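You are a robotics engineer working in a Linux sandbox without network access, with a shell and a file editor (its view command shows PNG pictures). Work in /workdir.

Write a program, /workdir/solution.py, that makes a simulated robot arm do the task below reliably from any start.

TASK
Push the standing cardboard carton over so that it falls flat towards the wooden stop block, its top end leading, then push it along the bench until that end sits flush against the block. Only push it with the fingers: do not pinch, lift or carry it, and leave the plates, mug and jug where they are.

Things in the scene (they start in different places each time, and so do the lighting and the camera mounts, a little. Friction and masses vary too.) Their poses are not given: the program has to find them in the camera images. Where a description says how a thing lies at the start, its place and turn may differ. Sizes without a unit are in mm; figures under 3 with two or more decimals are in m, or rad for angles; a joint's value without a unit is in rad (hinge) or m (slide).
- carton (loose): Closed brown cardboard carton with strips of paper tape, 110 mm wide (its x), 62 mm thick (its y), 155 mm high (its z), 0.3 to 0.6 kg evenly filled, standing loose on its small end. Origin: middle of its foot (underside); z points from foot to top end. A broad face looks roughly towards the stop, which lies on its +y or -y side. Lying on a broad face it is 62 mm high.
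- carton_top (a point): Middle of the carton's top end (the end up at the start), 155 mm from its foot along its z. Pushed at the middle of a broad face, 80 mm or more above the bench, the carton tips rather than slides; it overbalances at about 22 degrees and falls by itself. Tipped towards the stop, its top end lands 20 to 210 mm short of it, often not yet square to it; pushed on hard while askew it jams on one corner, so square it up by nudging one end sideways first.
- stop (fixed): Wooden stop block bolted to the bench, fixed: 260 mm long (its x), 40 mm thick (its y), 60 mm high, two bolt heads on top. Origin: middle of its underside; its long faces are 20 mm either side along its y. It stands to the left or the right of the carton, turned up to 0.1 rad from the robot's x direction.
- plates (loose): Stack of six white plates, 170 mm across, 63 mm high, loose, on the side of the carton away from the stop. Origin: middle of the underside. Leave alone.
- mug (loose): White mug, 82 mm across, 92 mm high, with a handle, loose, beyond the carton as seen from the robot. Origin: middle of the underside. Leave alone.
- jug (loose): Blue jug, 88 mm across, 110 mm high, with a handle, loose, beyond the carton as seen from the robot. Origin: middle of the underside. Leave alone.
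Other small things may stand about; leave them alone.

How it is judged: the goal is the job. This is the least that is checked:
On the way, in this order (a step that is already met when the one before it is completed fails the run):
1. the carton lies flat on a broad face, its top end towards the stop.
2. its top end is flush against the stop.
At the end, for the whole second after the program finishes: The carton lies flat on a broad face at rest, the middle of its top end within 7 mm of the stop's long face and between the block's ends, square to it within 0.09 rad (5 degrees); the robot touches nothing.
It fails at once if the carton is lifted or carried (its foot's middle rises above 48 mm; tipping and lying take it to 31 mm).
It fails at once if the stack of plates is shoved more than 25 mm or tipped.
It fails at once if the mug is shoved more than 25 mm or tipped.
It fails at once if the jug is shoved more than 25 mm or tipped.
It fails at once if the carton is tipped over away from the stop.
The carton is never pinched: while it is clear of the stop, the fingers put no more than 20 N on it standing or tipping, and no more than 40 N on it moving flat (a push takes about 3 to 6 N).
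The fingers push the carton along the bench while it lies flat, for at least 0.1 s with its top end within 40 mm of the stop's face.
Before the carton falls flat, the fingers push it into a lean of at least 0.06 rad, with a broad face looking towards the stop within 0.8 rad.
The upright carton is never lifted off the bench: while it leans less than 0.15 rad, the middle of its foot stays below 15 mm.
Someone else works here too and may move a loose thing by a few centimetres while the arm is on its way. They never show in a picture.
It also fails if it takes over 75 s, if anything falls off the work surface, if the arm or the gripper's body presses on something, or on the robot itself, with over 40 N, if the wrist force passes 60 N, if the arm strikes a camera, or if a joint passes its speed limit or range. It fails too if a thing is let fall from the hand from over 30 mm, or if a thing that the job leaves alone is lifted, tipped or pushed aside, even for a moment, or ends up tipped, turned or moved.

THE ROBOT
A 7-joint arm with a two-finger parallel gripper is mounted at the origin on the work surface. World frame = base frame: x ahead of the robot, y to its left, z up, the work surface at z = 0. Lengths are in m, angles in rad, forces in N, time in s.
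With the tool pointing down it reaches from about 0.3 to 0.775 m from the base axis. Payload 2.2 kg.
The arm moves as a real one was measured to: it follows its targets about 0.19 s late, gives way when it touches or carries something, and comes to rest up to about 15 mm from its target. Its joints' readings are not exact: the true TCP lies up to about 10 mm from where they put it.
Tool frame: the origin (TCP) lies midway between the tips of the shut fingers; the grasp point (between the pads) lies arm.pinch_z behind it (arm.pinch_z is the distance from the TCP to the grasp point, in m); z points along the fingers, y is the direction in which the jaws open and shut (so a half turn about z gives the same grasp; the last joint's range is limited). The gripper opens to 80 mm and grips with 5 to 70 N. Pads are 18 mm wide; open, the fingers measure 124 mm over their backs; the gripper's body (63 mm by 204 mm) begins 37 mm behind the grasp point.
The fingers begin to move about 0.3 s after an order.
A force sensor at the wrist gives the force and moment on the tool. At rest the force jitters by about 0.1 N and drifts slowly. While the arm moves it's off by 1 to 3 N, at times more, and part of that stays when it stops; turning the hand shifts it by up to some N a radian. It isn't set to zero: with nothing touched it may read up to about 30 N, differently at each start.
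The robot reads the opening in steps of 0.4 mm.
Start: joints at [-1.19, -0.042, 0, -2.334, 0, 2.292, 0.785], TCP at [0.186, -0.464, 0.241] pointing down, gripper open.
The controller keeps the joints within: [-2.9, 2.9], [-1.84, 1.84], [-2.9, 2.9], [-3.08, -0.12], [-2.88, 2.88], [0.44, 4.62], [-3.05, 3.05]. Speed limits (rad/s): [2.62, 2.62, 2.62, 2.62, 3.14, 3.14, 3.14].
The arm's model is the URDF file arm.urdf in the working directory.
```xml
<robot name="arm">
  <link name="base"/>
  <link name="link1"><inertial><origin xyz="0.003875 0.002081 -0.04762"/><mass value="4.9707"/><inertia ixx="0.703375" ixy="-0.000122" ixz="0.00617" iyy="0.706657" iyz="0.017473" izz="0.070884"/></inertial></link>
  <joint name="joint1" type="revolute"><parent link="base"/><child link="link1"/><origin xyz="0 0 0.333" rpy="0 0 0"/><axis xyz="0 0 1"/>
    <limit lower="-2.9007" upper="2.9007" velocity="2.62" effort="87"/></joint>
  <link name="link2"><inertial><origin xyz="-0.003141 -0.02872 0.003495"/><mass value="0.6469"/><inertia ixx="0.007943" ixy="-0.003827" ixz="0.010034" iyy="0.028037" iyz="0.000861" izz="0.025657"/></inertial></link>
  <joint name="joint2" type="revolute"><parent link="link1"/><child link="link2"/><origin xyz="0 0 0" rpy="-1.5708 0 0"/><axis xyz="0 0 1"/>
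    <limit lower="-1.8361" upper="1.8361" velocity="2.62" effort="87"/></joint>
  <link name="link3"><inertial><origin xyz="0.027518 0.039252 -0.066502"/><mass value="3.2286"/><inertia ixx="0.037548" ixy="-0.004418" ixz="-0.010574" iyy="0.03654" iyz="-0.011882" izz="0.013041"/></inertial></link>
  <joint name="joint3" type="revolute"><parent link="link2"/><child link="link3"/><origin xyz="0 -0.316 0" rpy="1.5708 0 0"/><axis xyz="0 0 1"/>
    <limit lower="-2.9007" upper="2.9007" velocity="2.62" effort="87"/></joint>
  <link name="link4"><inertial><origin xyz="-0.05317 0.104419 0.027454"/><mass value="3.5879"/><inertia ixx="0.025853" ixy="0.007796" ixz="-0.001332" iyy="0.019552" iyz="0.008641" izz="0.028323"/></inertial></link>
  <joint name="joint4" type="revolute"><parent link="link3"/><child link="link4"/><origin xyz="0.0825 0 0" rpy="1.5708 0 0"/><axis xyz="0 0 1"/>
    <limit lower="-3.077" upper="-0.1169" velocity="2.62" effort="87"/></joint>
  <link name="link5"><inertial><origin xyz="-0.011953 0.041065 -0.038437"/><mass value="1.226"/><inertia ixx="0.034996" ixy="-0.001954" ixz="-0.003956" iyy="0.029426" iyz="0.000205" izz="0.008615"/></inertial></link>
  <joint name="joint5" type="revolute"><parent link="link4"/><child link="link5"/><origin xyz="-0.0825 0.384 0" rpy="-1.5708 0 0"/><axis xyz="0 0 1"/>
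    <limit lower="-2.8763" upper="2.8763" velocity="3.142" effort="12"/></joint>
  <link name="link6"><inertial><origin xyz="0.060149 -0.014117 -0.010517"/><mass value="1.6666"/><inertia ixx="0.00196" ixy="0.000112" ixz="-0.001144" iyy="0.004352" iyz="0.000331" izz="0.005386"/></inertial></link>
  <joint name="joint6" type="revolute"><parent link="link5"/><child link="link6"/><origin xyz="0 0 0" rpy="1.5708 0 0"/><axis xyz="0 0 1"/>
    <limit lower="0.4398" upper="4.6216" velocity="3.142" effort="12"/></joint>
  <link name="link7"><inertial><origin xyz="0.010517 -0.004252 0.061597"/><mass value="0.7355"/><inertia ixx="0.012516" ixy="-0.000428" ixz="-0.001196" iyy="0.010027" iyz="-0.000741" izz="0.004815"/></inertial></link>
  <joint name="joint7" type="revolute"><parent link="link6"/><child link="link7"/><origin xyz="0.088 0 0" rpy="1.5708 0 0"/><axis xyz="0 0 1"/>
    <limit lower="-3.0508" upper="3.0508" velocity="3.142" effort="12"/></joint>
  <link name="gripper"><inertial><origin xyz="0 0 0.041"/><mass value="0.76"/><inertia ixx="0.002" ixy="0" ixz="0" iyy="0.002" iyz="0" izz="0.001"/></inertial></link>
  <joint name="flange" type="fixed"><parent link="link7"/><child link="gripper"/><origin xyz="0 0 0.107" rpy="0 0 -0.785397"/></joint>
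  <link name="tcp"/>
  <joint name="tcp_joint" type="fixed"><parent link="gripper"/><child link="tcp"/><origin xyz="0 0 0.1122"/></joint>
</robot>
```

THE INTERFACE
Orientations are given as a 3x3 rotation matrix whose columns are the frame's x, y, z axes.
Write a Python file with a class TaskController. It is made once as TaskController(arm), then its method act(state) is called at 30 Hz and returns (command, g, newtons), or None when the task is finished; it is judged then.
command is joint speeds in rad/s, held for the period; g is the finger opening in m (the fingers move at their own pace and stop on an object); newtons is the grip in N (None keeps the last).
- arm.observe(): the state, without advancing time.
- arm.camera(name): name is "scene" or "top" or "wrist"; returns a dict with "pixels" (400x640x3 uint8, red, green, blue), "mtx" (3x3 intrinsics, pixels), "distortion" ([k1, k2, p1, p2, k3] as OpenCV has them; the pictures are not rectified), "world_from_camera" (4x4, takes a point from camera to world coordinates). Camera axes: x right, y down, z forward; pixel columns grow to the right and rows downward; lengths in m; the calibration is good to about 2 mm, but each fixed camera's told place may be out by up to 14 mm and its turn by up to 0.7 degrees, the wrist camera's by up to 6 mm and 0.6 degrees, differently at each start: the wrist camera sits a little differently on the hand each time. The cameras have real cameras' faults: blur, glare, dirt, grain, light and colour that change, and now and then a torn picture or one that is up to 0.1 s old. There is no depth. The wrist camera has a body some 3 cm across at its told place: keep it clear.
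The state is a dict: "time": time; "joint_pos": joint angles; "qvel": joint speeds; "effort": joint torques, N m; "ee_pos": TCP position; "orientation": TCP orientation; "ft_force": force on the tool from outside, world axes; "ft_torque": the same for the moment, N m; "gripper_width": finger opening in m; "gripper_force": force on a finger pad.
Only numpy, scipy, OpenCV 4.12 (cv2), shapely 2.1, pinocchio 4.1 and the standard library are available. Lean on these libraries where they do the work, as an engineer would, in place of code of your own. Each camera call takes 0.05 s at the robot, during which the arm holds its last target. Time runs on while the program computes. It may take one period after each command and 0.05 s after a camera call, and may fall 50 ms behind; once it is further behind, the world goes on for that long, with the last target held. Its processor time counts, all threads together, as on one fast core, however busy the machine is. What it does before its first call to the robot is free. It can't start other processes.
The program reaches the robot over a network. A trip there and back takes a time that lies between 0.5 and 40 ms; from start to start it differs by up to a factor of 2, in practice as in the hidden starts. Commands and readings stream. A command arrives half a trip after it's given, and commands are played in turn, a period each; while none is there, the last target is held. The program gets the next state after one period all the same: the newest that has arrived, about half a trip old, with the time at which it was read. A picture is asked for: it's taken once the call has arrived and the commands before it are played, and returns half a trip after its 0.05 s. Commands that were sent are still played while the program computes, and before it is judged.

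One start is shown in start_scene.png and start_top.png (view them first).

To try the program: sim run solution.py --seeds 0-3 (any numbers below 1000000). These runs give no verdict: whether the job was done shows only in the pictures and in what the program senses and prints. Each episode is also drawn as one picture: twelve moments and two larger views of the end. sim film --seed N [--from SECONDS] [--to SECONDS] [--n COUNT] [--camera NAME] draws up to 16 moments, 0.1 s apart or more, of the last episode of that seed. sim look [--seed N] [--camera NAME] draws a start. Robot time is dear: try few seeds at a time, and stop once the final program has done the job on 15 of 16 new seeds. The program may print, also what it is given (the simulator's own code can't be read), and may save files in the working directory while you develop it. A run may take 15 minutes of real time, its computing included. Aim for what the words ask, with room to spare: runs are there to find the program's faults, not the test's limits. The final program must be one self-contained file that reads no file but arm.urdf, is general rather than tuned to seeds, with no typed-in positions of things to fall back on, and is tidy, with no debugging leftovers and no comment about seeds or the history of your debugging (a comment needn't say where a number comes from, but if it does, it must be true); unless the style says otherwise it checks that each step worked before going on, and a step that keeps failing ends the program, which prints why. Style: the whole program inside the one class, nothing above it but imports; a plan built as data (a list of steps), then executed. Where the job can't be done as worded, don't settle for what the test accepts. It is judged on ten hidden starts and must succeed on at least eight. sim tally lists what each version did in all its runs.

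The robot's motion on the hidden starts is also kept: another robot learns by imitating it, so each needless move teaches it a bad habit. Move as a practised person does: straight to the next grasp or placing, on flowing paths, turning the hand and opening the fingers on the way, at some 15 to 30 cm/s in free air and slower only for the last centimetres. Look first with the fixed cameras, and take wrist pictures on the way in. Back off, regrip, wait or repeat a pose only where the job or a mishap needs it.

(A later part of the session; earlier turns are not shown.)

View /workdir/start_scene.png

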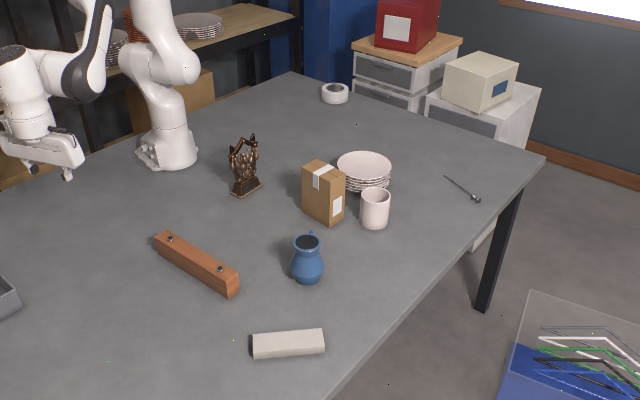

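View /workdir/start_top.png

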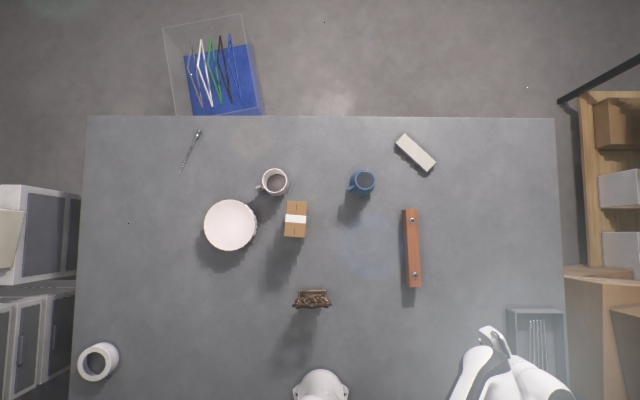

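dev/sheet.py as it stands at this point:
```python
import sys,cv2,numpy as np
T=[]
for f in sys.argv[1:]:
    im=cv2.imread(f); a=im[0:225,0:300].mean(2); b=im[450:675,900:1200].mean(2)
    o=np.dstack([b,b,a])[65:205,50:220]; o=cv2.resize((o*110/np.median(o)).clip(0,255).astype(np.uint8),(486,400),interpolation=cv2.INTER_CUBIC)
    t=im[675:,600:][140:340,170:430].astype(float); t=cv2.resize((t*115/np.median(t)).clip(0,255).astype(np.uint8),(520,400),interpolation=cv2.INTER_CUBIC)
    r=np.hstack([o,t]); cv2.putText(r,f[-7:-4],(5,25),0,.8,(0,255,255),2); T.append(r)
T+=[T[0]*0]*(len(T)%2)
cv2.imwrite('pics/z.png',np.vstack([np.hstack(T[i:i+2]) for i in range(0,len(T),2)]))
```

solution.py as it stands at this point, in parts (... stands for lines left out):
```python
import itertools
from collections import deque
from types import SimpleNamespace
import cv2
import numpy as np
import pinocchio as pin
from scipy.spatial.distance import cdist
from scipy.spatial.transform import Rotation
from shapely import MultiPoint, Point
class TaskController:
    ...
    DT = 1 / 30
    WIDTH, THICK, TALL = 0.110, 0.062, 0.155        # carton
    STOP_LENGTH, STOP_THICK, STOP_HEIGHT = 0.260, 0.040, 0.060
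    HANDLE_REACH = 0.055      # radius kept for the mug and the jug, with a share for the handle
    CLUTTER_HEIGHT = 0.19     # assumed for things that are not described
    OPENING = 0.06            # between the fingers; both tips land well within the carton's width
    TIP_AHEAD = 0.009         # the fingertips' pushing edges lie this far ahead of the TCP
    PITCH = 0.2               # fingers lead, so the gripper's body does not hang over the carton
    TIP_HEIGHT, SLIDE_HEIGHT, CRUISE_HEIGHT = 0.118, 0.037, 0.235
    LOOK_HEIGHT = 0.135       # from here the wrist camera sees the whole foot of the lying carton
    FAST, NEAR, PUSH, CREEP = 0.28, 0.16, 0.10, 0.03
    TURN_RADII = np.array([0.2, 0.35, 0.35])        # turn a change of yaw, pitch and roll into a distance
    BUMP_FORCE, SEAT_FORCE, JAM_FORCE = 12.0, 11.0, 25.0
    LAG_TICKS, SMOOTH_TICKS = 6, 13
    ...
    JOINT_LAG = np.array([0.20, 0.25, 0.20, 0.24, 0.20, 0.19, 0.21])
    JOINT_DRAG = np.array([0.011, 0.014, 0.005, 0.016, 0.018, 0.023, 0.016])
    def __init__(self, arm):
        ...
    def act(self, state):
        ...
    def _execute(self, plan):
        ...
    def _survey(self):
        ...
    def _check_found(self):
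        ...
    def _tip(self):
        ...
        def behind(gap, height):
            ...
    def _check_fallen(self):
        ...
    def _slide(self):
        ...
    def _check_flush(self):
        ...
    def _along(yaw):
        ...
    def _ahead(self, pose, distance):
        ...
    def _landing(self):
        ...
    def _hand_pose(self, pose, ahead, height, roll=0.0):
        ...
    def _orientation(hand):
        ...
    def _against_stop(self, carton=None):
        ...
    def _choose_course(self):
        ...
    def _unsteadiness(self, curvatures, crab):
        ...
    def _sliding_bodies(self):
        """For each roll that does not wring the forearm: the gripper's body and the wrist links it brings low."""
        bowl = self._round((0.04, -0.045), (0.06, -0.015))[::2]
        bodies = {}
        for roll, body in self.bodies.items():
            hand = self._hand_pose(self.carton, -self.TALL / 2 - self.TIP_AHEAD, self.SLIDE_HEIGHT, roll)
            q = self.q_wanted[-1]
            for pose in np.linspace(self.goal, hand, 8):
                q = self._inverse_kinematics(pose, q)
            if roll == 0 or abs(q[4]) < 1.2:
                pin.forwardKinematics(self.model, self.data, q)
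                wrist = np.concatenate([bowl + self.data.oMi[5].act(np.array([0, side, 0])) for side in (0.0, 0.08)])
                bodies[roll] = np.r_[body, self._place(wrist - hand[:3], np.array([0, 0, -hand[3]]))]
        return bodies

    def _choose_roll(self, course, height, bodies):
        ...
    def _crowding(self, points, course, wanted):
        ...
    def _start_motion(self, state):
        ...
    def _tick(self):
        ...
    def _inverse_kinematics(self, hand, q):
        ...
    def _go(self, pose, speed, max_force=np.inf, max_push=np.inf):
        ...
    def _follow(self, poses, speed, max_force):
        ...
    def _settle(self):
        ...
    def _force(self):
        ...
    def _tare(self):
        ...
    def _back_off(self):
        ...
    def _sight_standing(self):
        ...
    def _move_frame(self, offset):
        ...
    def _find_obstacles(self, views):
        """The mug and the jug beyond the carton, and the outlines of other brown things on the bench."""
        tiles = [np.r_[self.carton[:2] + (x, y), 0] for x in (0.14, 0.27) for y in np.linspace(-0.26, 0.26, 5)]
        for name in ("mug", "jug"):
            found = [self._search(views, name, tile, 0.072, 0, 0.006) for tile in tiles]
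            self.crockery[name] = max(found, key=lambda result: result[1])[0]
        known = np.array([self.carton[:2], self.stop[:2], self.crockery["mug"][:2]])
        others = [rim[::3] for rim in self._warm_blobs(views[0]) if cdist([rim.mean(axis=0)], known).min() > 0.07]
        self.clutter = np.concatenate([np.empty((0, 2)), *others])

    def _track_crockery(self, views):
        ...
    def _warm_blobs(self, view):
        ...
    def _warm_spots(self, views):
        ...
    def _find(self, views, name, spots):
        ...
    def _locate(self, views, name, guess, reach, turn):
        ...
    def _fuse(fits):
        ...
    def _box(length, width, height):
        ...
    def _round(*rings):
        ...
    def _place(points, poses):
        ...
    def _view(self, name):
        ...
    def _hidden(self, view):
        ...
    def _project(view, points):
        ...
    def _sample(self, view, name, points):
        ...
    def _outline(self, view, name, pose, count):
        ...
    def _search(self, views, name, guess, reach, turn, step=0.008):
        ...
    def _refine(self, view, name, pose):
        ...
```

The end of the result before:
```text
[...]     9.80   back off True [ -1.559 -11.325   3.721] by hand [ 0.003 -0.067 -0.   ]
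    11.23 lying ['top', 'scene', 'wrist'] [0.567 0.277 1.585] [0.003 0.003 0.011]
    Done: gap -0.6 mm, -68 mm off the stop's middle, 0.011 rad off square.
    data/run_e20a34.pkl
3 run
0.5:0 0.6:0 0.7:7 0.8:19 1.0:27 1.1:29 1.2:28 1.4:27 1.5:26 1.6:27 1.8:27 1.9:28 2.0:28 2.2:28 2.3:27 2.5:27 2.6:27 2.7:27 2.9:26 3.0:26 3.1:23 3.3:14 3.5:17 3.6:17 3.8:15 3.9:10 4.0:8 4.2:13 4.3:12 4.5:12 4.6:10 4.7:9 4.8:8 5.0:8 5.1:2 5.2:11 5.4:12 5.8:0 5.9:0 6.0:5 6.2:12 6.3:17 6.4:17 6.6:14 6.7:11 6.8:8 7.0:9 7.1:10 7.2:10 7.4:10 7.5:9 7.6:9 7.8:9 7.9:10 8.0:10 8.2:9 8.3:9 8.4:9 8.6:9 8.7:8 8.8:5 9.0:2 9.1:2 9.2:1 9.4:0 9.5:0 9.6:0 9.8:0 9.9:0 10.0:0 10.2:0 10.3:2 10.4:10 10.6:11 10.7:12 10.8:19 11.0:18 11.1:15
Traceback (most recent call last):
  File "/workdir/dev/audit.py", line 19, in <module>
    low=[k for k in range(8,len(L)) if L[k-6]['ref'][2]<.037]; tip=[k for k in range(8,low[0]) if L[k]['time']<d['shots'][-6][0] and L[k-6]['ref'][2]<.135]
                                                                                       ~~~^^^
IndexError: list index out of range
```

```bash
cd /workdir; sed -i 's/abs(q\[4\]) < 1.2/abs(q[4]) < 0.9/' solution.py; sed -i 's/\[2\]<.037\]/[2]<.039]/' dev/audit.py; python dev/audit.py 202 21 201; OMP_NUM_THREADS=1 python dev/dry.py
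```

```text
202 wrist dz [-0.9  2.4  3.6  4.9] push ez [-3.6  4.0] tip ez [-13.9   9.7] clear mug/jug/clutter [74.0 39.8 72.6] roll 0.00
21 wrist dz [0.1 1.2 2.5 2.8] push ez [-4.6 10.4] tip ez [-4.7  7.7] clear mug/jug/clutter [18.4 54.2 74.0] roll -0.42
201 wrist dz [-2.3 -0.1  1.0  2.0] push ez [-0.9  8.3] tip ez [-14.7   9.7] clear mug/jug/clutter [28.9 39.2 90.4] roll -0.42
0 -0.025 roll 0.00 trophy,body,carton,landing [ 19.  65. 146. 146.] u -23 vmax 0.64 q7 0.79 q5 0.55 t 0.124
2 -0.025 roll 0.00 trophy,body,carton,landing [ 12. 118. 176. 176.] u -54 vmax 0.58 q7 0.79 q5 0.58 t 0.111
8 0.025 roll -0.28 trophy,body,carton,landing [72. 38. 60. 60.] u -28 vmax 0.85 q7 2.30 q5 0.58 t 0.105
10 0.025 roll 0.14 trophy,body,carton,landing [20. 33. 72. 72.] u 30 vmax 0.91 q7 0.79 q5 0.64 t 0.105
12 0.025 roll 0.28 trophy,body,carton,landing [32. 32. 75. 75.] u 40 vmax 0.76 q7 0.79 q5 0.79 t 0.131
14 0 roll 0.00 trophy,body,carton,landing [ 15.  78. 159. 159.] u 57 vmax 0.61 q7 2.05 q5 0.57 t 0.084
14 -0.025 roll 0.00 trophy,body,carton,landing [ 13. 102. 182. 182.] u 58 vmax 0.61 q7 2.05 q5 0.58 t 0.071
15 0.025 roll -0.28 trophy,body,carton,landing [52. 35. 56. 56.] u -18 vmax 0.83 q7 2.21 q5 0.79 t 0.077
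21 0 roll -0.42 trophy,body,carton,landing [18. 18. 13. 13.] u -19 vmax 0.87 q7 2.43 q5 0.56 t 0.126
21 -0.025 roll -0.28 trophy,body,carton,landing [29. 23. 38. 38.] u 11 vmax 0.89 q7 2.41 q5 0.62 t 0.145
21 0.025 roll -0.42 trophy,body,carton,landing [ 39.  14. -12. -12.] u -33 vmax 0.84 q7 2.45 q5 0.48 t 0.073
22 0.025 roll -0.28 trophy,body,carton,landing [40. 36. 65. 65.] u 48 vmax 0.92 q7 2.05 q5 1.00 t 0.099
23 -0.025 roll 0.00 trophy,body,carton,landing [ 16.  34.  85. 148.] u -59 vmax 0.64 q7 0.79 q5 0.53 t 0.089
24 0.025 roll 0.28 trophy,body,carton,landing [-2. 23. 39. 39.] u -34 vmax 0.78 q7 0.79 q5 1.00 t 0.126
27 0.025 roll 0.28 trophy,body,carton,landing [92. 39. 62. 62.] u 112 vmax 0.84 q7 0.79 q5 0.56 t 0.124
```

```bash
cd /workdir; cat > dev/d2.py <<'E'
import sys,pickle,time; sys.path.insert(0,'.')
import numpy as np, pinocchio as pin
from solution import TaskController as C
np.set_printoptions(precision=3,suppress=True,linewidth=200)
d=pickle.load(open(f'data/s24.pkl','rb'))
class A:
    def camera(s,n): return d[n][0]
c=C(A()); c.state=d['state']; c._start_motion(d['state']); c.forces.append(c.force_zero); list(c._survey()); c.carton[0]+=.025; c._sight_standing=lambda:True
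list(c._tip()); c.carton=c._ahead(c.carton,.114); c._back_off=lambda:iter(())
print(c.clutter.min(0),c.clutter.max(0))
B=c._sliding_bodies(); course,roll=c._choose_course()
for p in course[::2]:
    f=c._ahead(p,-.0865); P=c._place(B[roll]+[0,0,.037],f)[-16:]; print('pred',f,P.mean(0)+[0,0,.03])
for k,_ in enumerate(c._slide()):
    if k%8==0: pin.framesForwardKinematics(c.model,c.data,c.q_wanted[-1]); print(c.data.oMf[c.tcp].translation,c.data.oMi[5].act(np.array([0,.08,0])),c.q_wanted[-1])
E
python dev/d2.py
```

```text
[ 0.28  -0.028] [0.343 0.09 ]
pred [ 0.577 -0.006  4.628] [0.407 0.046 0.212]
pred [ 0.565 -0.037  4.63 ] [0.394 0.015 0.212]
pred [ 0.553 -0.068  4.632] [ 0.383 -0.017  0.212]
pred [ 0.541 -0.1    4.634] [ 0.371 -0.049  0.212]
pred [ 0.529 -0.131  4.636] [ 0.359 -0.08   0.212]
[0.579 0.019 0.135] [0.474 0.111 0.342] [ 0.038  0.367  0.038 -2.079 -0.312  2.39  -0.393]
[0.579 0.019 0.127] [0.462 0.108 0.329] [ 0.053  0.367  0.018 -2.118 -0.345  2.472 -0.353]
[0.579 0.019 0.106] [0.433 0.094 0.294] [ 0.095  0.382 -0.044 -2.199 -0.473  2.677 -0.213]
[0.579 0.019 0.08 ] [0.411 0.074 0.255] [ 0.167  0.437 -0.144 -2.235 -0.648  2.854 -0.023]
[0.578 0.016 0.043] [0.408 0.06  0.219] [ 0.189  0.533 -0.187 -2.207 -0.727  2.933  0.066]
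[ 0.575 -0.009  0.037] [0.404 0.037 0.213] [ 0.142  0.542 -0.191 -2.216 -0.764  2.965  0.058]
[ 0.566 -0.034  0.037] [0.395 0.013 0.213] [ 0.094  0.53  -0.199 -2.244 -0.805  2.996  0.047]
[ 0.556 -0.059  0.037] [ 0.386 -0.011  0.213] [ 0.045  0.52  -0.207 -2.268 -0.848  3.026  0.036]
[ 0.547 -0.084  0.037] [ 0.376 -0.035  0.212] [-0.007  0.512 -0.213 -2.287 -0.889  3.053  0.021]
[ 0.538 -0.109  0.037] [ 0.367 -0.058  0.212] [-0.063  0.507 -0.216 -2.301 -0.928  3.079  0.003]
[ 0.53  -0.131  0.037] [ 0.36  -0.078  0.211] [-0.118  0.504 -0.212 -2.307 -0.96   3.098 -0.015]
[ 0.529 -0.14   0.037] [ 0.358 -0.086  0.211] [-0.156  0.506 -0.195 -2.302 -0.978  3.098 -0.021]
[ 0.528 -0.148  0.037] [ 0.358 -0.094  0.211] [-0.191  0.508 -0.177 -2.296 -0.993  3.096 -0.027]
[ 0.527 -0.156  0.037] [ 0.357 -0.101  0.211] [-0.226  0.51  -0.159 -2.29  -1.005  3.094 -0.035]
[ 0.527 -0.164  0.037] [ 0.357 -0.107  0.211] [-0.26   0.512 -0.141 -2.283 -1.015  3.092 -0.045]
[ 0.526 -0.172  0.037] [ 0.357 -0.114  0.21 ] [-0.293  0.515 -0.125 -2.277 -1.023  3.09  -0.057]
[ 0.526 -0.18   0.037] [ 0.356 -0.12   0.21 ] [-0.325  0.518 -0.108 -2.27  -1.028  3.088 -0.071]
[ 0.525 -0.188  0.037] [ 0.356 -0.127  0.21 ] [-0.355  0.522 -0.093 -2.264 -1.031  3.087 -0.086]
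[ 0.524 -0.196  0.037] [ 0.356 -0.133  0.209] [-0.385  0.525 -0.078 -2.257 -1.033  3.085 -0.103]
```

```bash
cd /workdir; python - <<'E'
s=open('solution.py').read()
a='''        others = [rim[::3] for rim in self._warm_blobs(views[0]) if cdist([rim.mean(axis=0)], known).min() > 0.07]
        self.clutter = np.concatenate([np.empty((0, 2)), *others])
'''
b='''        others = [rim for rim in self._warm_blobs(views[0]) if cdist([rim.mean(axis=0)], known).min() > 0.07]
        filled = [np.r_[rim[::4], (rim[::8] + rim.mean(axis=0)) / 2] for rim in others]
        self.clutter = np.concatenate([np.empty((0, 2)), *filled])
'''
assert a in s; open('solution.py','w').write(s.replace(a,b))
E
md5sum solution.py; sim run solution.py --seeds 300-307 | tee /tmp/a.txt | grep -v -e drawn -e printed; python dev/sheet.py $(grep -o '/workdir/pics/film[0-9_]*.png' /tmp/a.txt)
```

View /workdir/pics/z.png

```text
4687fd5c3d81d7ea69620e8247e61b6e  solution.py
seed 300: ran (11.89 s, 0.17 s of it while the program computed)
  peaks (forces smoothed over 0.04 s; joint_speed as a share of its limit): {'wrist_N': 13.29, 'joint_speed': 0.2}; upsets: ['carton was moved 15 mm at 3.1 s']
    Done: gap 1.1 mm, -63 mm off the stop's middle, -0.021 rad off square.
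seed 301: ran (12.92 s, 0.25 s of it while the program computed)
  peaks (forces smoothed over 0.04 s; joint_speed as a share of its limit): {'wrist_N': 14.67, 'joint_speed': 0.33}; upsets: ['carton was moved 23 mm at 2.7 s']
    Done: gap 1.2 mm, 40 mm off the stop's middle, -0.003 rad off square.
seed 302: ran (11.82 s, 0.62 s of it while the program computed)
  peaks (forces smoothed over 0.04 s; joint_speed as a share of its limit): {'wrist_N': 14.43, 'joint_speed': 0.25}; upsets: ['carton was moved 35 mm at 2.8 s']
    Done: gap -1.6 mm, 1 mm off the stop's middle, -0.003 rad off square.
seed 303: ran (12.23 s, 0.19 s of it while the program computed)
  peaks (forces smoothed over 0.04 s; joint_speed as a share of its limit): {'wrist_N': 15.15, 'joint_speed': 0.21}
    Done: gap 0.0 mm, -73 mm off the stop's middle, -0.023 rad off square.
seed 304: ran (11.87 s, 0.18 s of it while the program computed)
  peaks (forces smoothed over 0.04 s; joint_speed as a share of its limit): {'wrist_N': 13.21, 'joint_speed': 0.27}
    Done: gap -0.8 mm, -52 mm off the stop's middle, 0.006 rad off square.
seed 305: ran (12.52 s, 0.24 s of it while the program computed)
  peaks (forces smoothed over 0.04 s; joint_speed as a share of its limit): {'wrist_N': 14.29, 'joint_speed': 0.24}; upsets: ['carton was moved 32 mm at 2.5 s']
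    Done: gap -1.0 mm, 22 mm off the stop's middle, 0.007 rad off square.
seed 306: ran (12.11 s, 0.16 s of it while the program computed)
  peaks (forces smoothed over 0.04 s; joint_speed as a share of its limit): {'wrist_N': 15.31, 'joint_speed': 0.23}; upsets: ['carton was moved 31 mm at 2.0 s']
    Done: gap -4.2 mm, -59 mm off the stop's middle, -0.012 rad off square.
seed 307: ran (14.12 s, 0.26 s of it while the program computed)
  peaks (forces smoothed over 0.04 s; joint_speed as a share of its limit): {'wrist_N': 15.31, 'joint_speed': 0.28}
    Done: gap -7.4 mm, 52 mm off the stop's middle, -0.009 rad off square.
8 run
```

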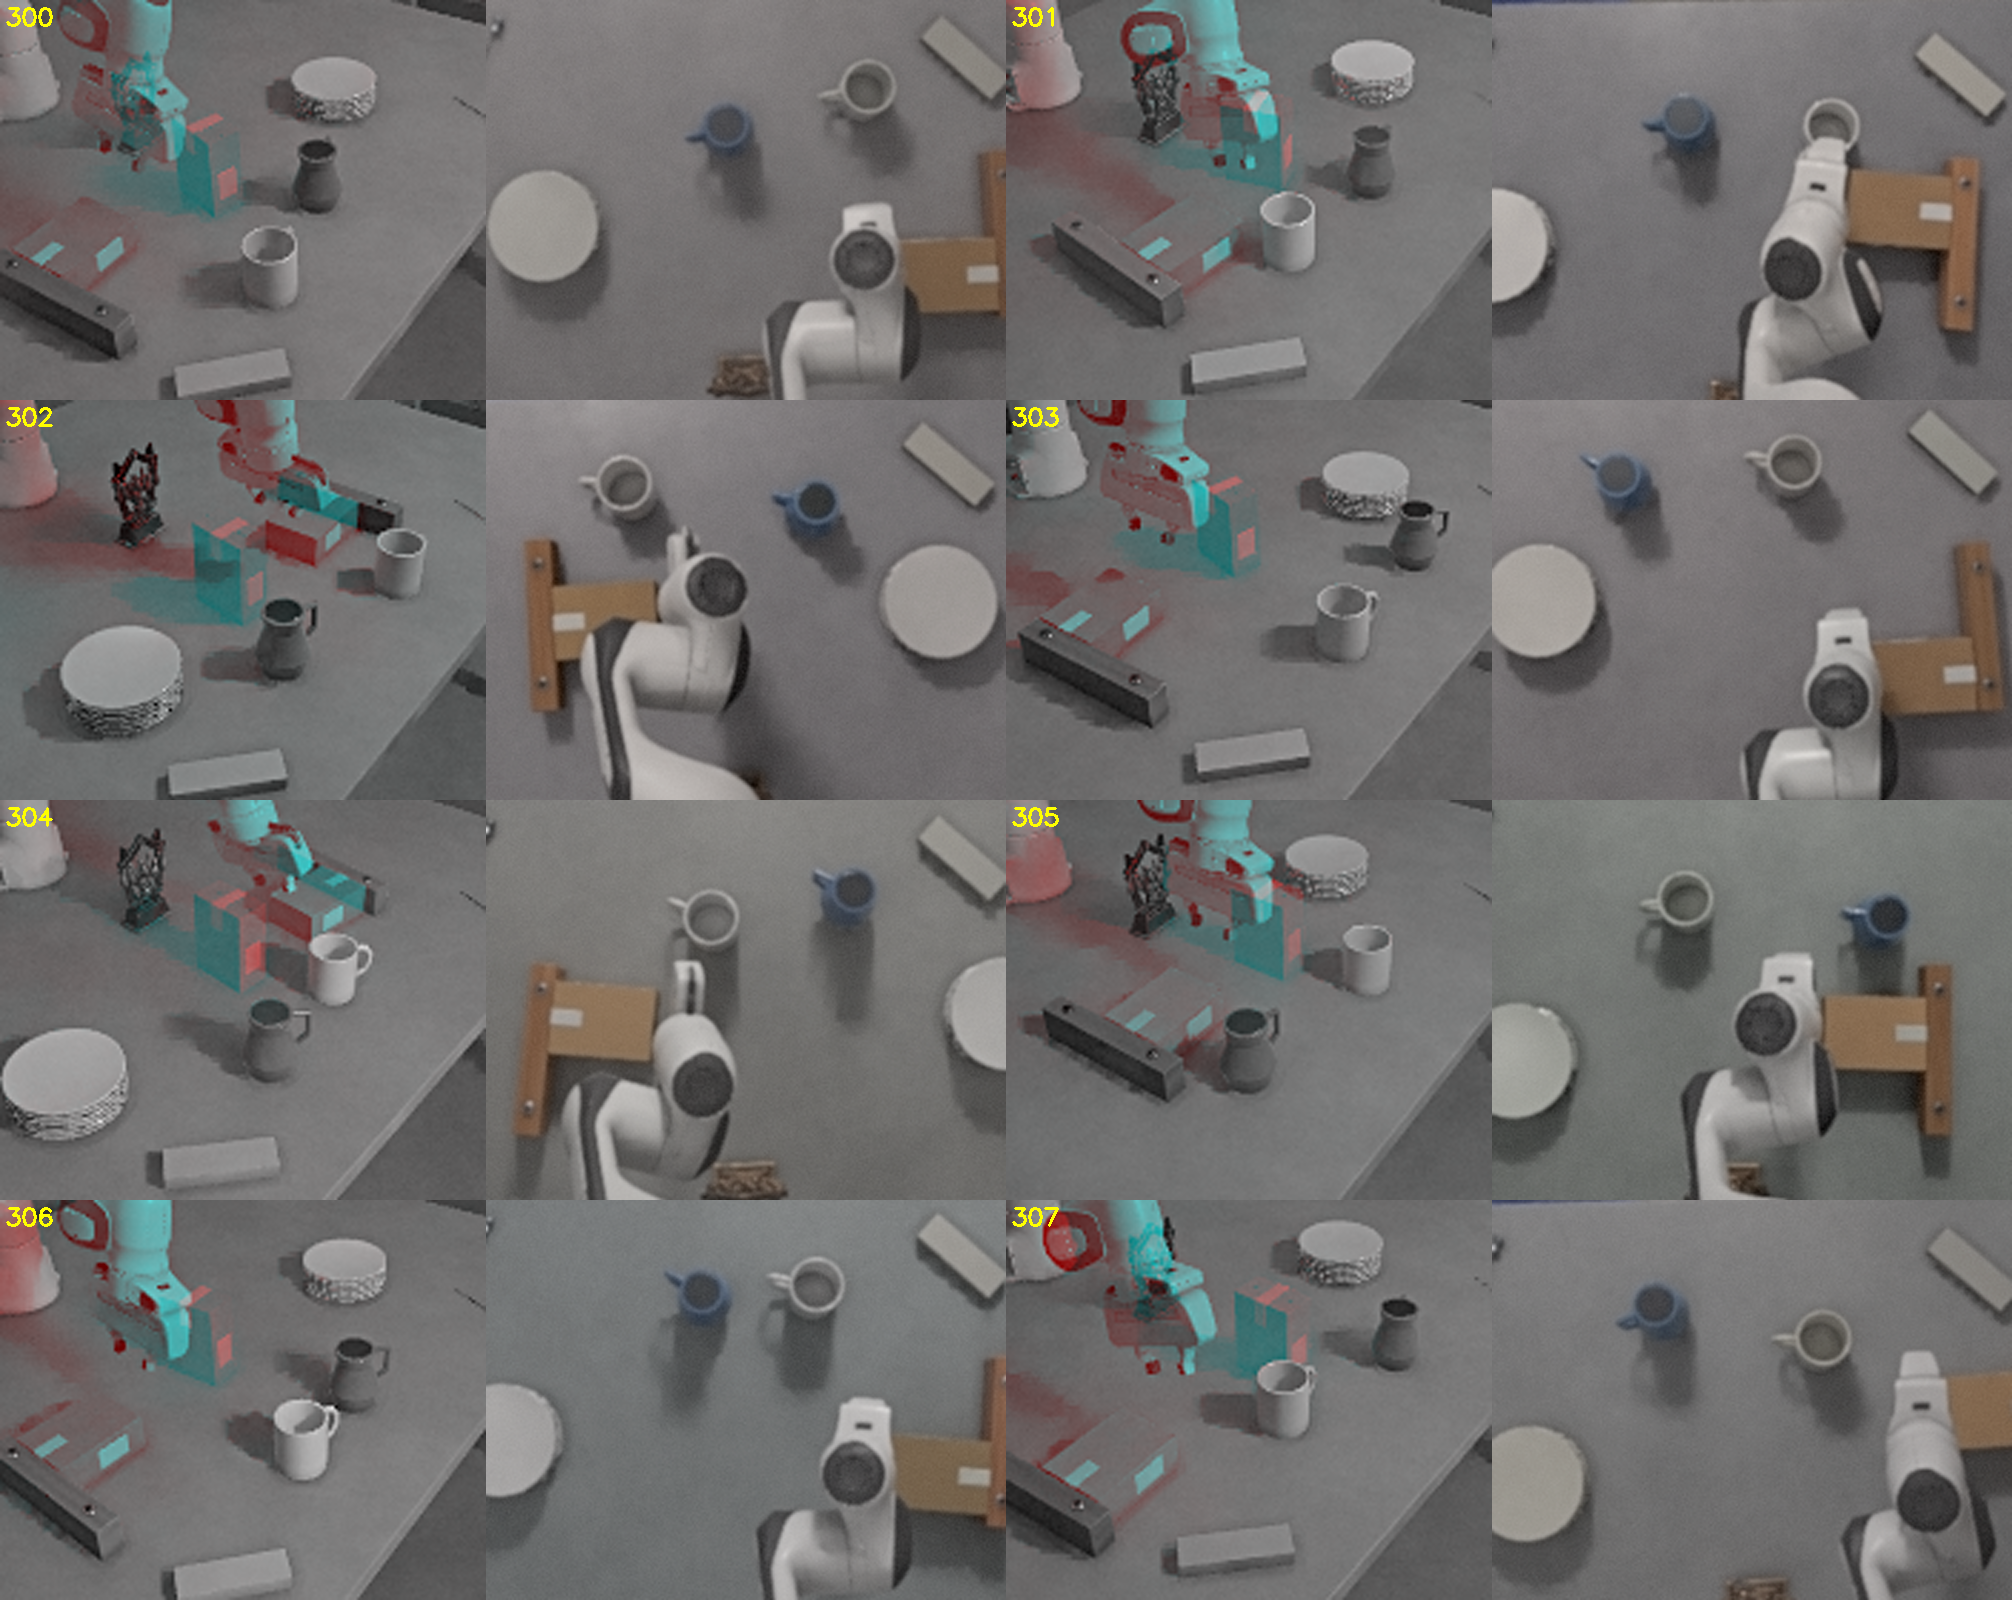

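```bash
cd /workdir; sed -i 's/\[140:340,170:430\]/[130:350,150:450]/' dev/sheet.py; sim run solution.py --seeds 308-315 | tee /tmp/a.txt | grep -v -e drawn -e printed; python dev/sheet.py $(grep -o '/workdir/pics/film[0-9_]*.png' /tmp/a.txt); md5sum solution.py; sim tally | tail -30
```

View /workdir/pics/z.png

```text
seed 308: ran (12.53 s, 0.1 s of it while the program computed)
  peaks (forces smoothed over 0.04 s; joint_speed as a share of its limit): {'wrist_N': 13.21, 'joint_speed': 0.27}; upsets: ['carton was moved 21 mm at 2.3 s']
    Done: gap -2.9 mm, -47 mm off the stop's middle, 0.014 rad off square.
seed 309: ran (12.57 s, 0.29 s of it while the program computed)
  peaks (forces smoothed over 0.04 s; joint_speed as a share of its limit): {'wrist_N': 13.93, 'joint_speed': 0.26}
    Done: gap -2.9 mm, 19 mm off the stop's middle, -0.001 rad off square.
seed 310: ran (11.39 s, 0.33 s of it while the program computed)
  peaks (forces smoothed over 0.04 s; joint_speed as a share of its limit): {'wrist_N': 15.12, 'joint_speed': 0.22}
    Done: gap 0.6 mm, 32 mm off the stop's middle, 0.013 rad off square.
seed 311: ran (11.62 s, 0.13 s of it while the program computed)
  peaks (forces smoothed over 0.04 s; joint_speed as a share of its limit): {'wrist_N': 14.76, 'joint_speed': 0.21}
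    Done: gap -0.8 mm, 56 mm off the stop's middle, 0.010 rad off square.
seed 312: ran (11.75 s, 0.47 s of it while the program computed)
  peaks (forces smoothed over 0.04 s; joint_speed as a share of its limit): {'wrist_N': 15.03, 'joint_speed': 0.22}; upsets: ['carton was moved 31 mm at 3.5 s']
    Done: gap 2.1 mm, -52 mm off the stop's middle, -0.022 rad off square.
seed 313: ran (13.61 s, 0.38 s of it while the program computed)
  peaks (forces smoothed over 0.04 s; joint_speed as a share of its limit): {'wrist_N': 16.67, 'joint_speed': 0.22}; upsets: ['carton was moved 16 mm at 2.5 s']
    Done: gap -1.5 mm, -16 mm off the stop's middle, -0.003 rad off square.
seed 314: ran (11.3 s, 0.34 s of it while the program computed)
  peaks (forces smoothed over 0.04 s; joint_speed as a share of its limit): {'wrist_N': 17.35, 'joint_speed': 0.23}; upsets: ['carton was moved 18 mm at 2.7 s']
    Done: gap 0.1 mm, 14 mm off the stop's middle, 0.010 rad off square.
seed 315: ran (12.56 s, 0.4 s of it while the program computed)
  peaks (forces smoothed over 0.04 s; joint_speed as a share of its limit): {'wrist_N': 15.17, 'joint_speed': 0.25}
    Done: gap 1.6 mm, -50 mm off the stop's middle, 0.001 rad off square.
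8 run
4687fd5c3d81d7ea69620e8247e61b6e  solution.py
version 1, dev/grab.py: 28 runs, on seeds 0-27; peak wrist force 0 N, highest fall 0 mm, largest shift of a thing to be left alone 0 mm
version 2, dev/dbg.py: 2 runs, on seeds 0,5; peak wrist force 19 N, highest fall 17 mm, largest shift of a thing to be left alone 0 mm
version 3, dev/dbg.py: 4 runs, on seeds 0,10,21,25; peak wrist force 14 N, highest fall 0 mm, largest shift of a thing to be left alone 0 mm
version 4, dev/dbg.py: 8 runs, on seeds 8-9,11,13,21-22,24,27; peak wrist force 16 N, highest fall 0 mm, largest shift of a thing to be left alone 0 mm
version 5, dev/dbg.py: 8 runs, on seeds 8,14,21,26,100-103; peak wrist force 15 N, highest fall 0 mm, largest shift of a thing to be left alone 0 mm
version 6, dev/dbg.py: 6 runs, on seeds 10,21,23,25,27,102; peak wrist force 16 N, highest fall 0 mm, largest shift of a thing to be left alone 0 mm
version 7, dev/dbgf.py: 2 runs, on seeds 10,17; peak wrist force 13 N, highest fall 0 mm, largest shift of a thing to be left alone 0 mm
version 8, solution.py: 8 runs, on seeds 200-207; peak wrist force 16 N, highest fall 0 mm, largest shift of a thing to be left alone 0 mm
version 9, dev/dbg.py: 3 runs, on seeds 21,201-202; peak wrist force 17 N, highest fall 0 mm, largest shift of a thing to be left alone 0 mm
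version 10, solution.py as it stands: 16 runs, on seeds 300-315; peak wrist force 17 N, highest fall 0 mm, largest shift of a thing to be left alone 0 mm
```

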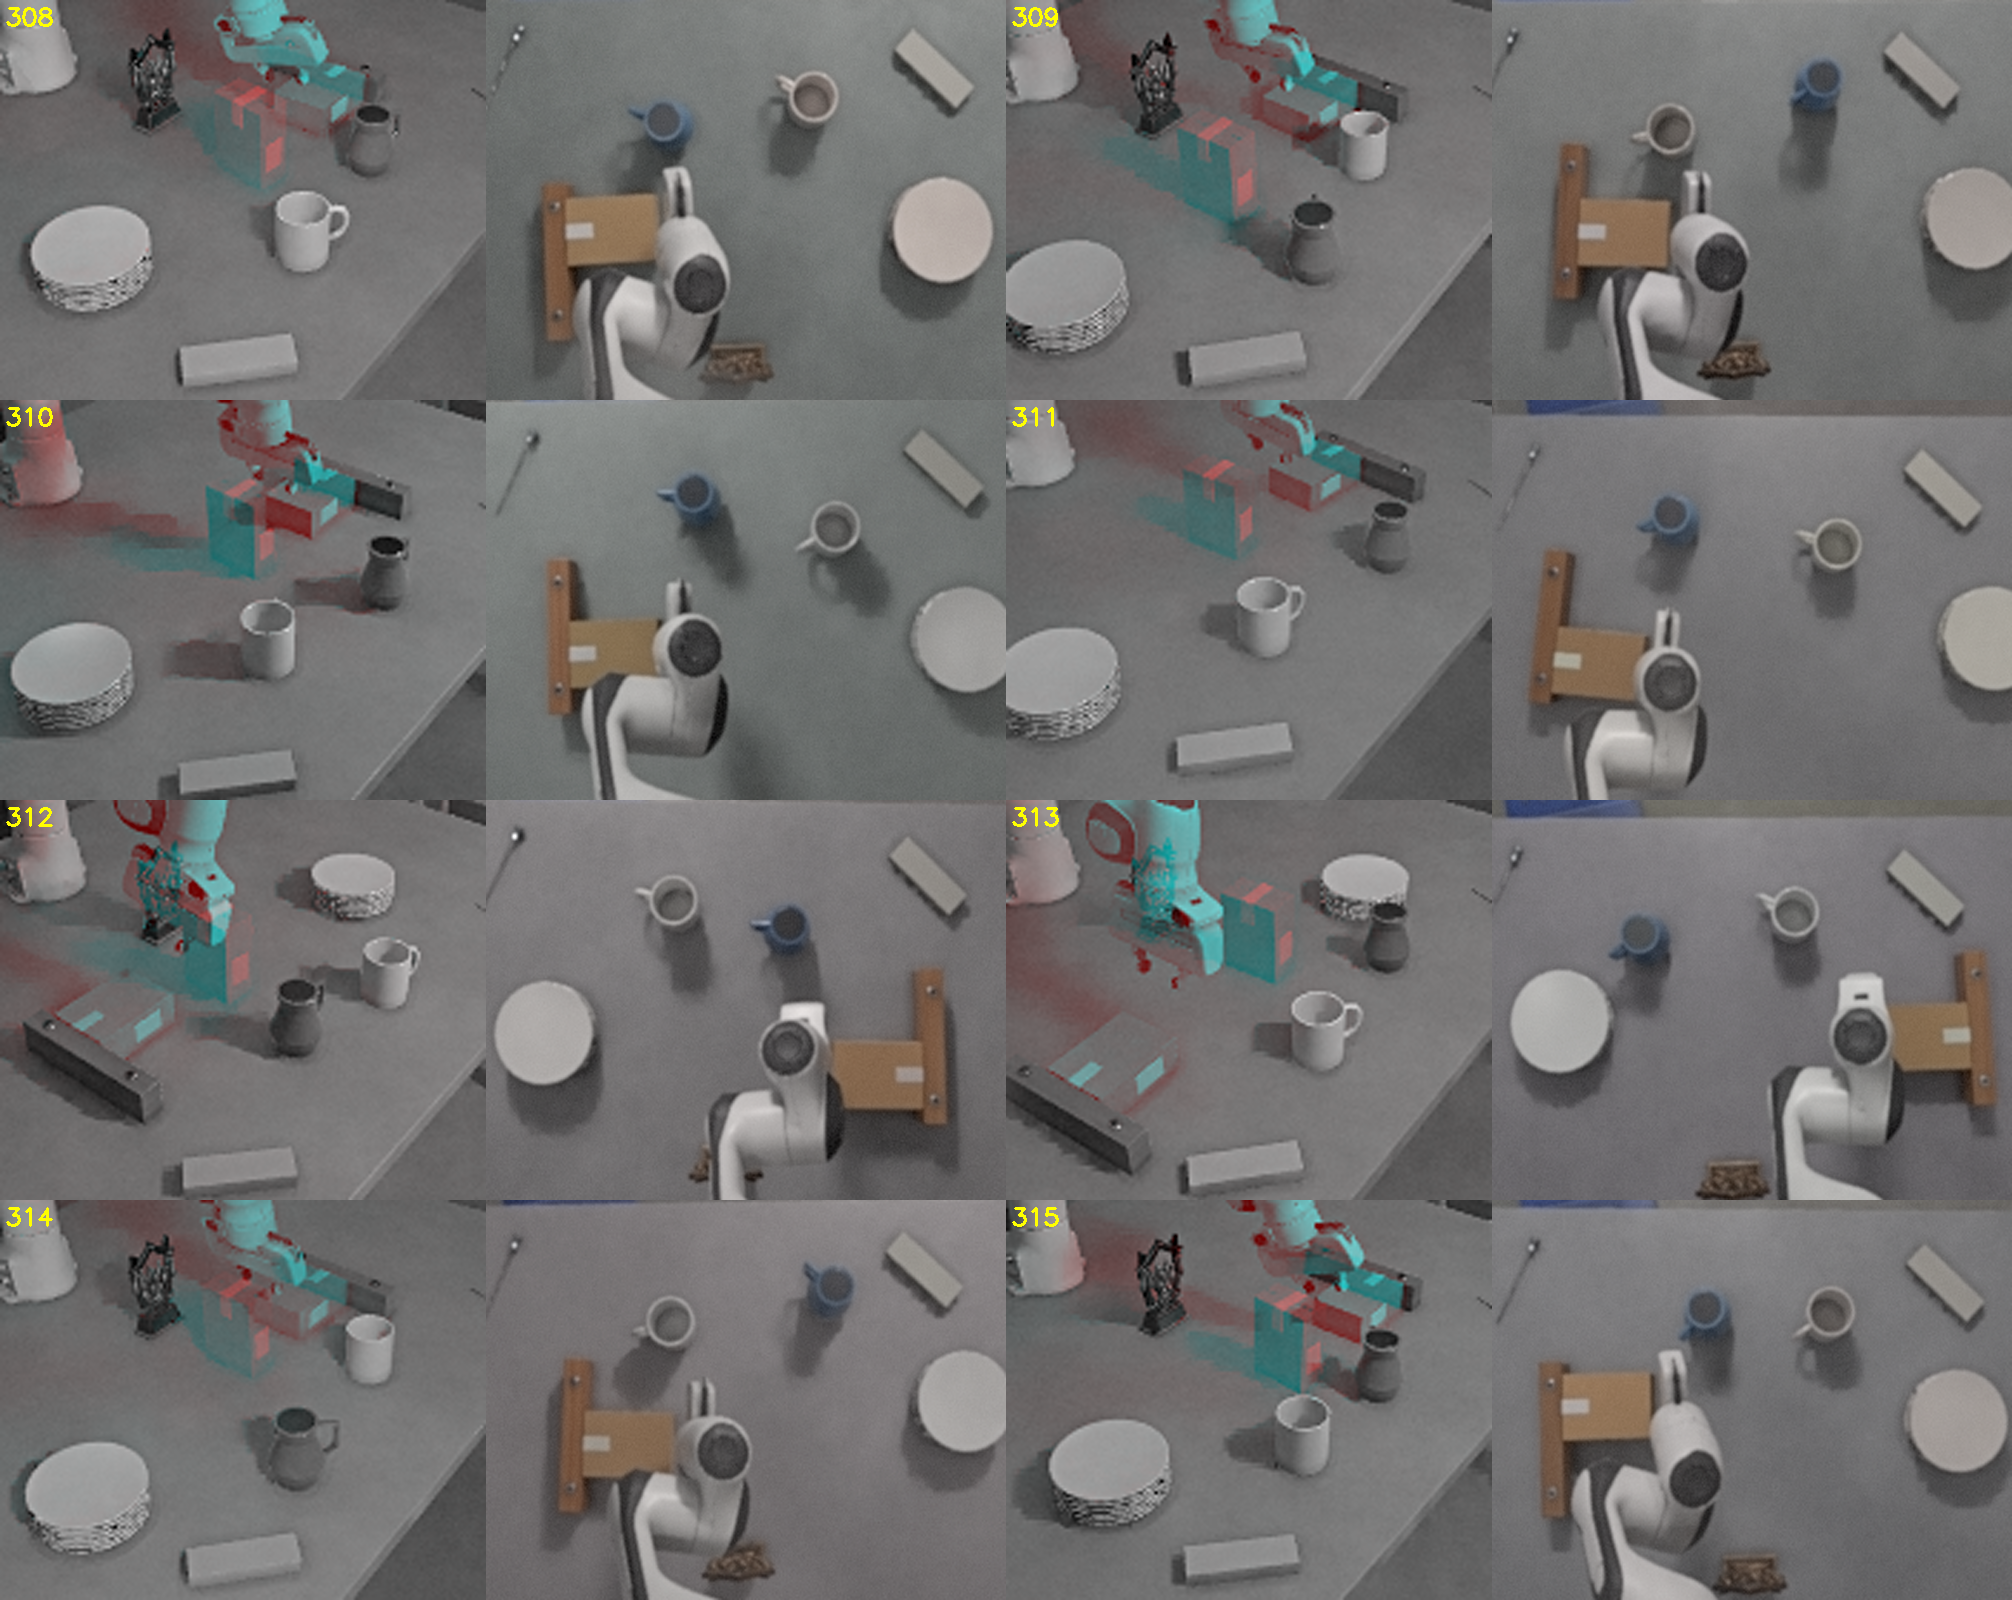

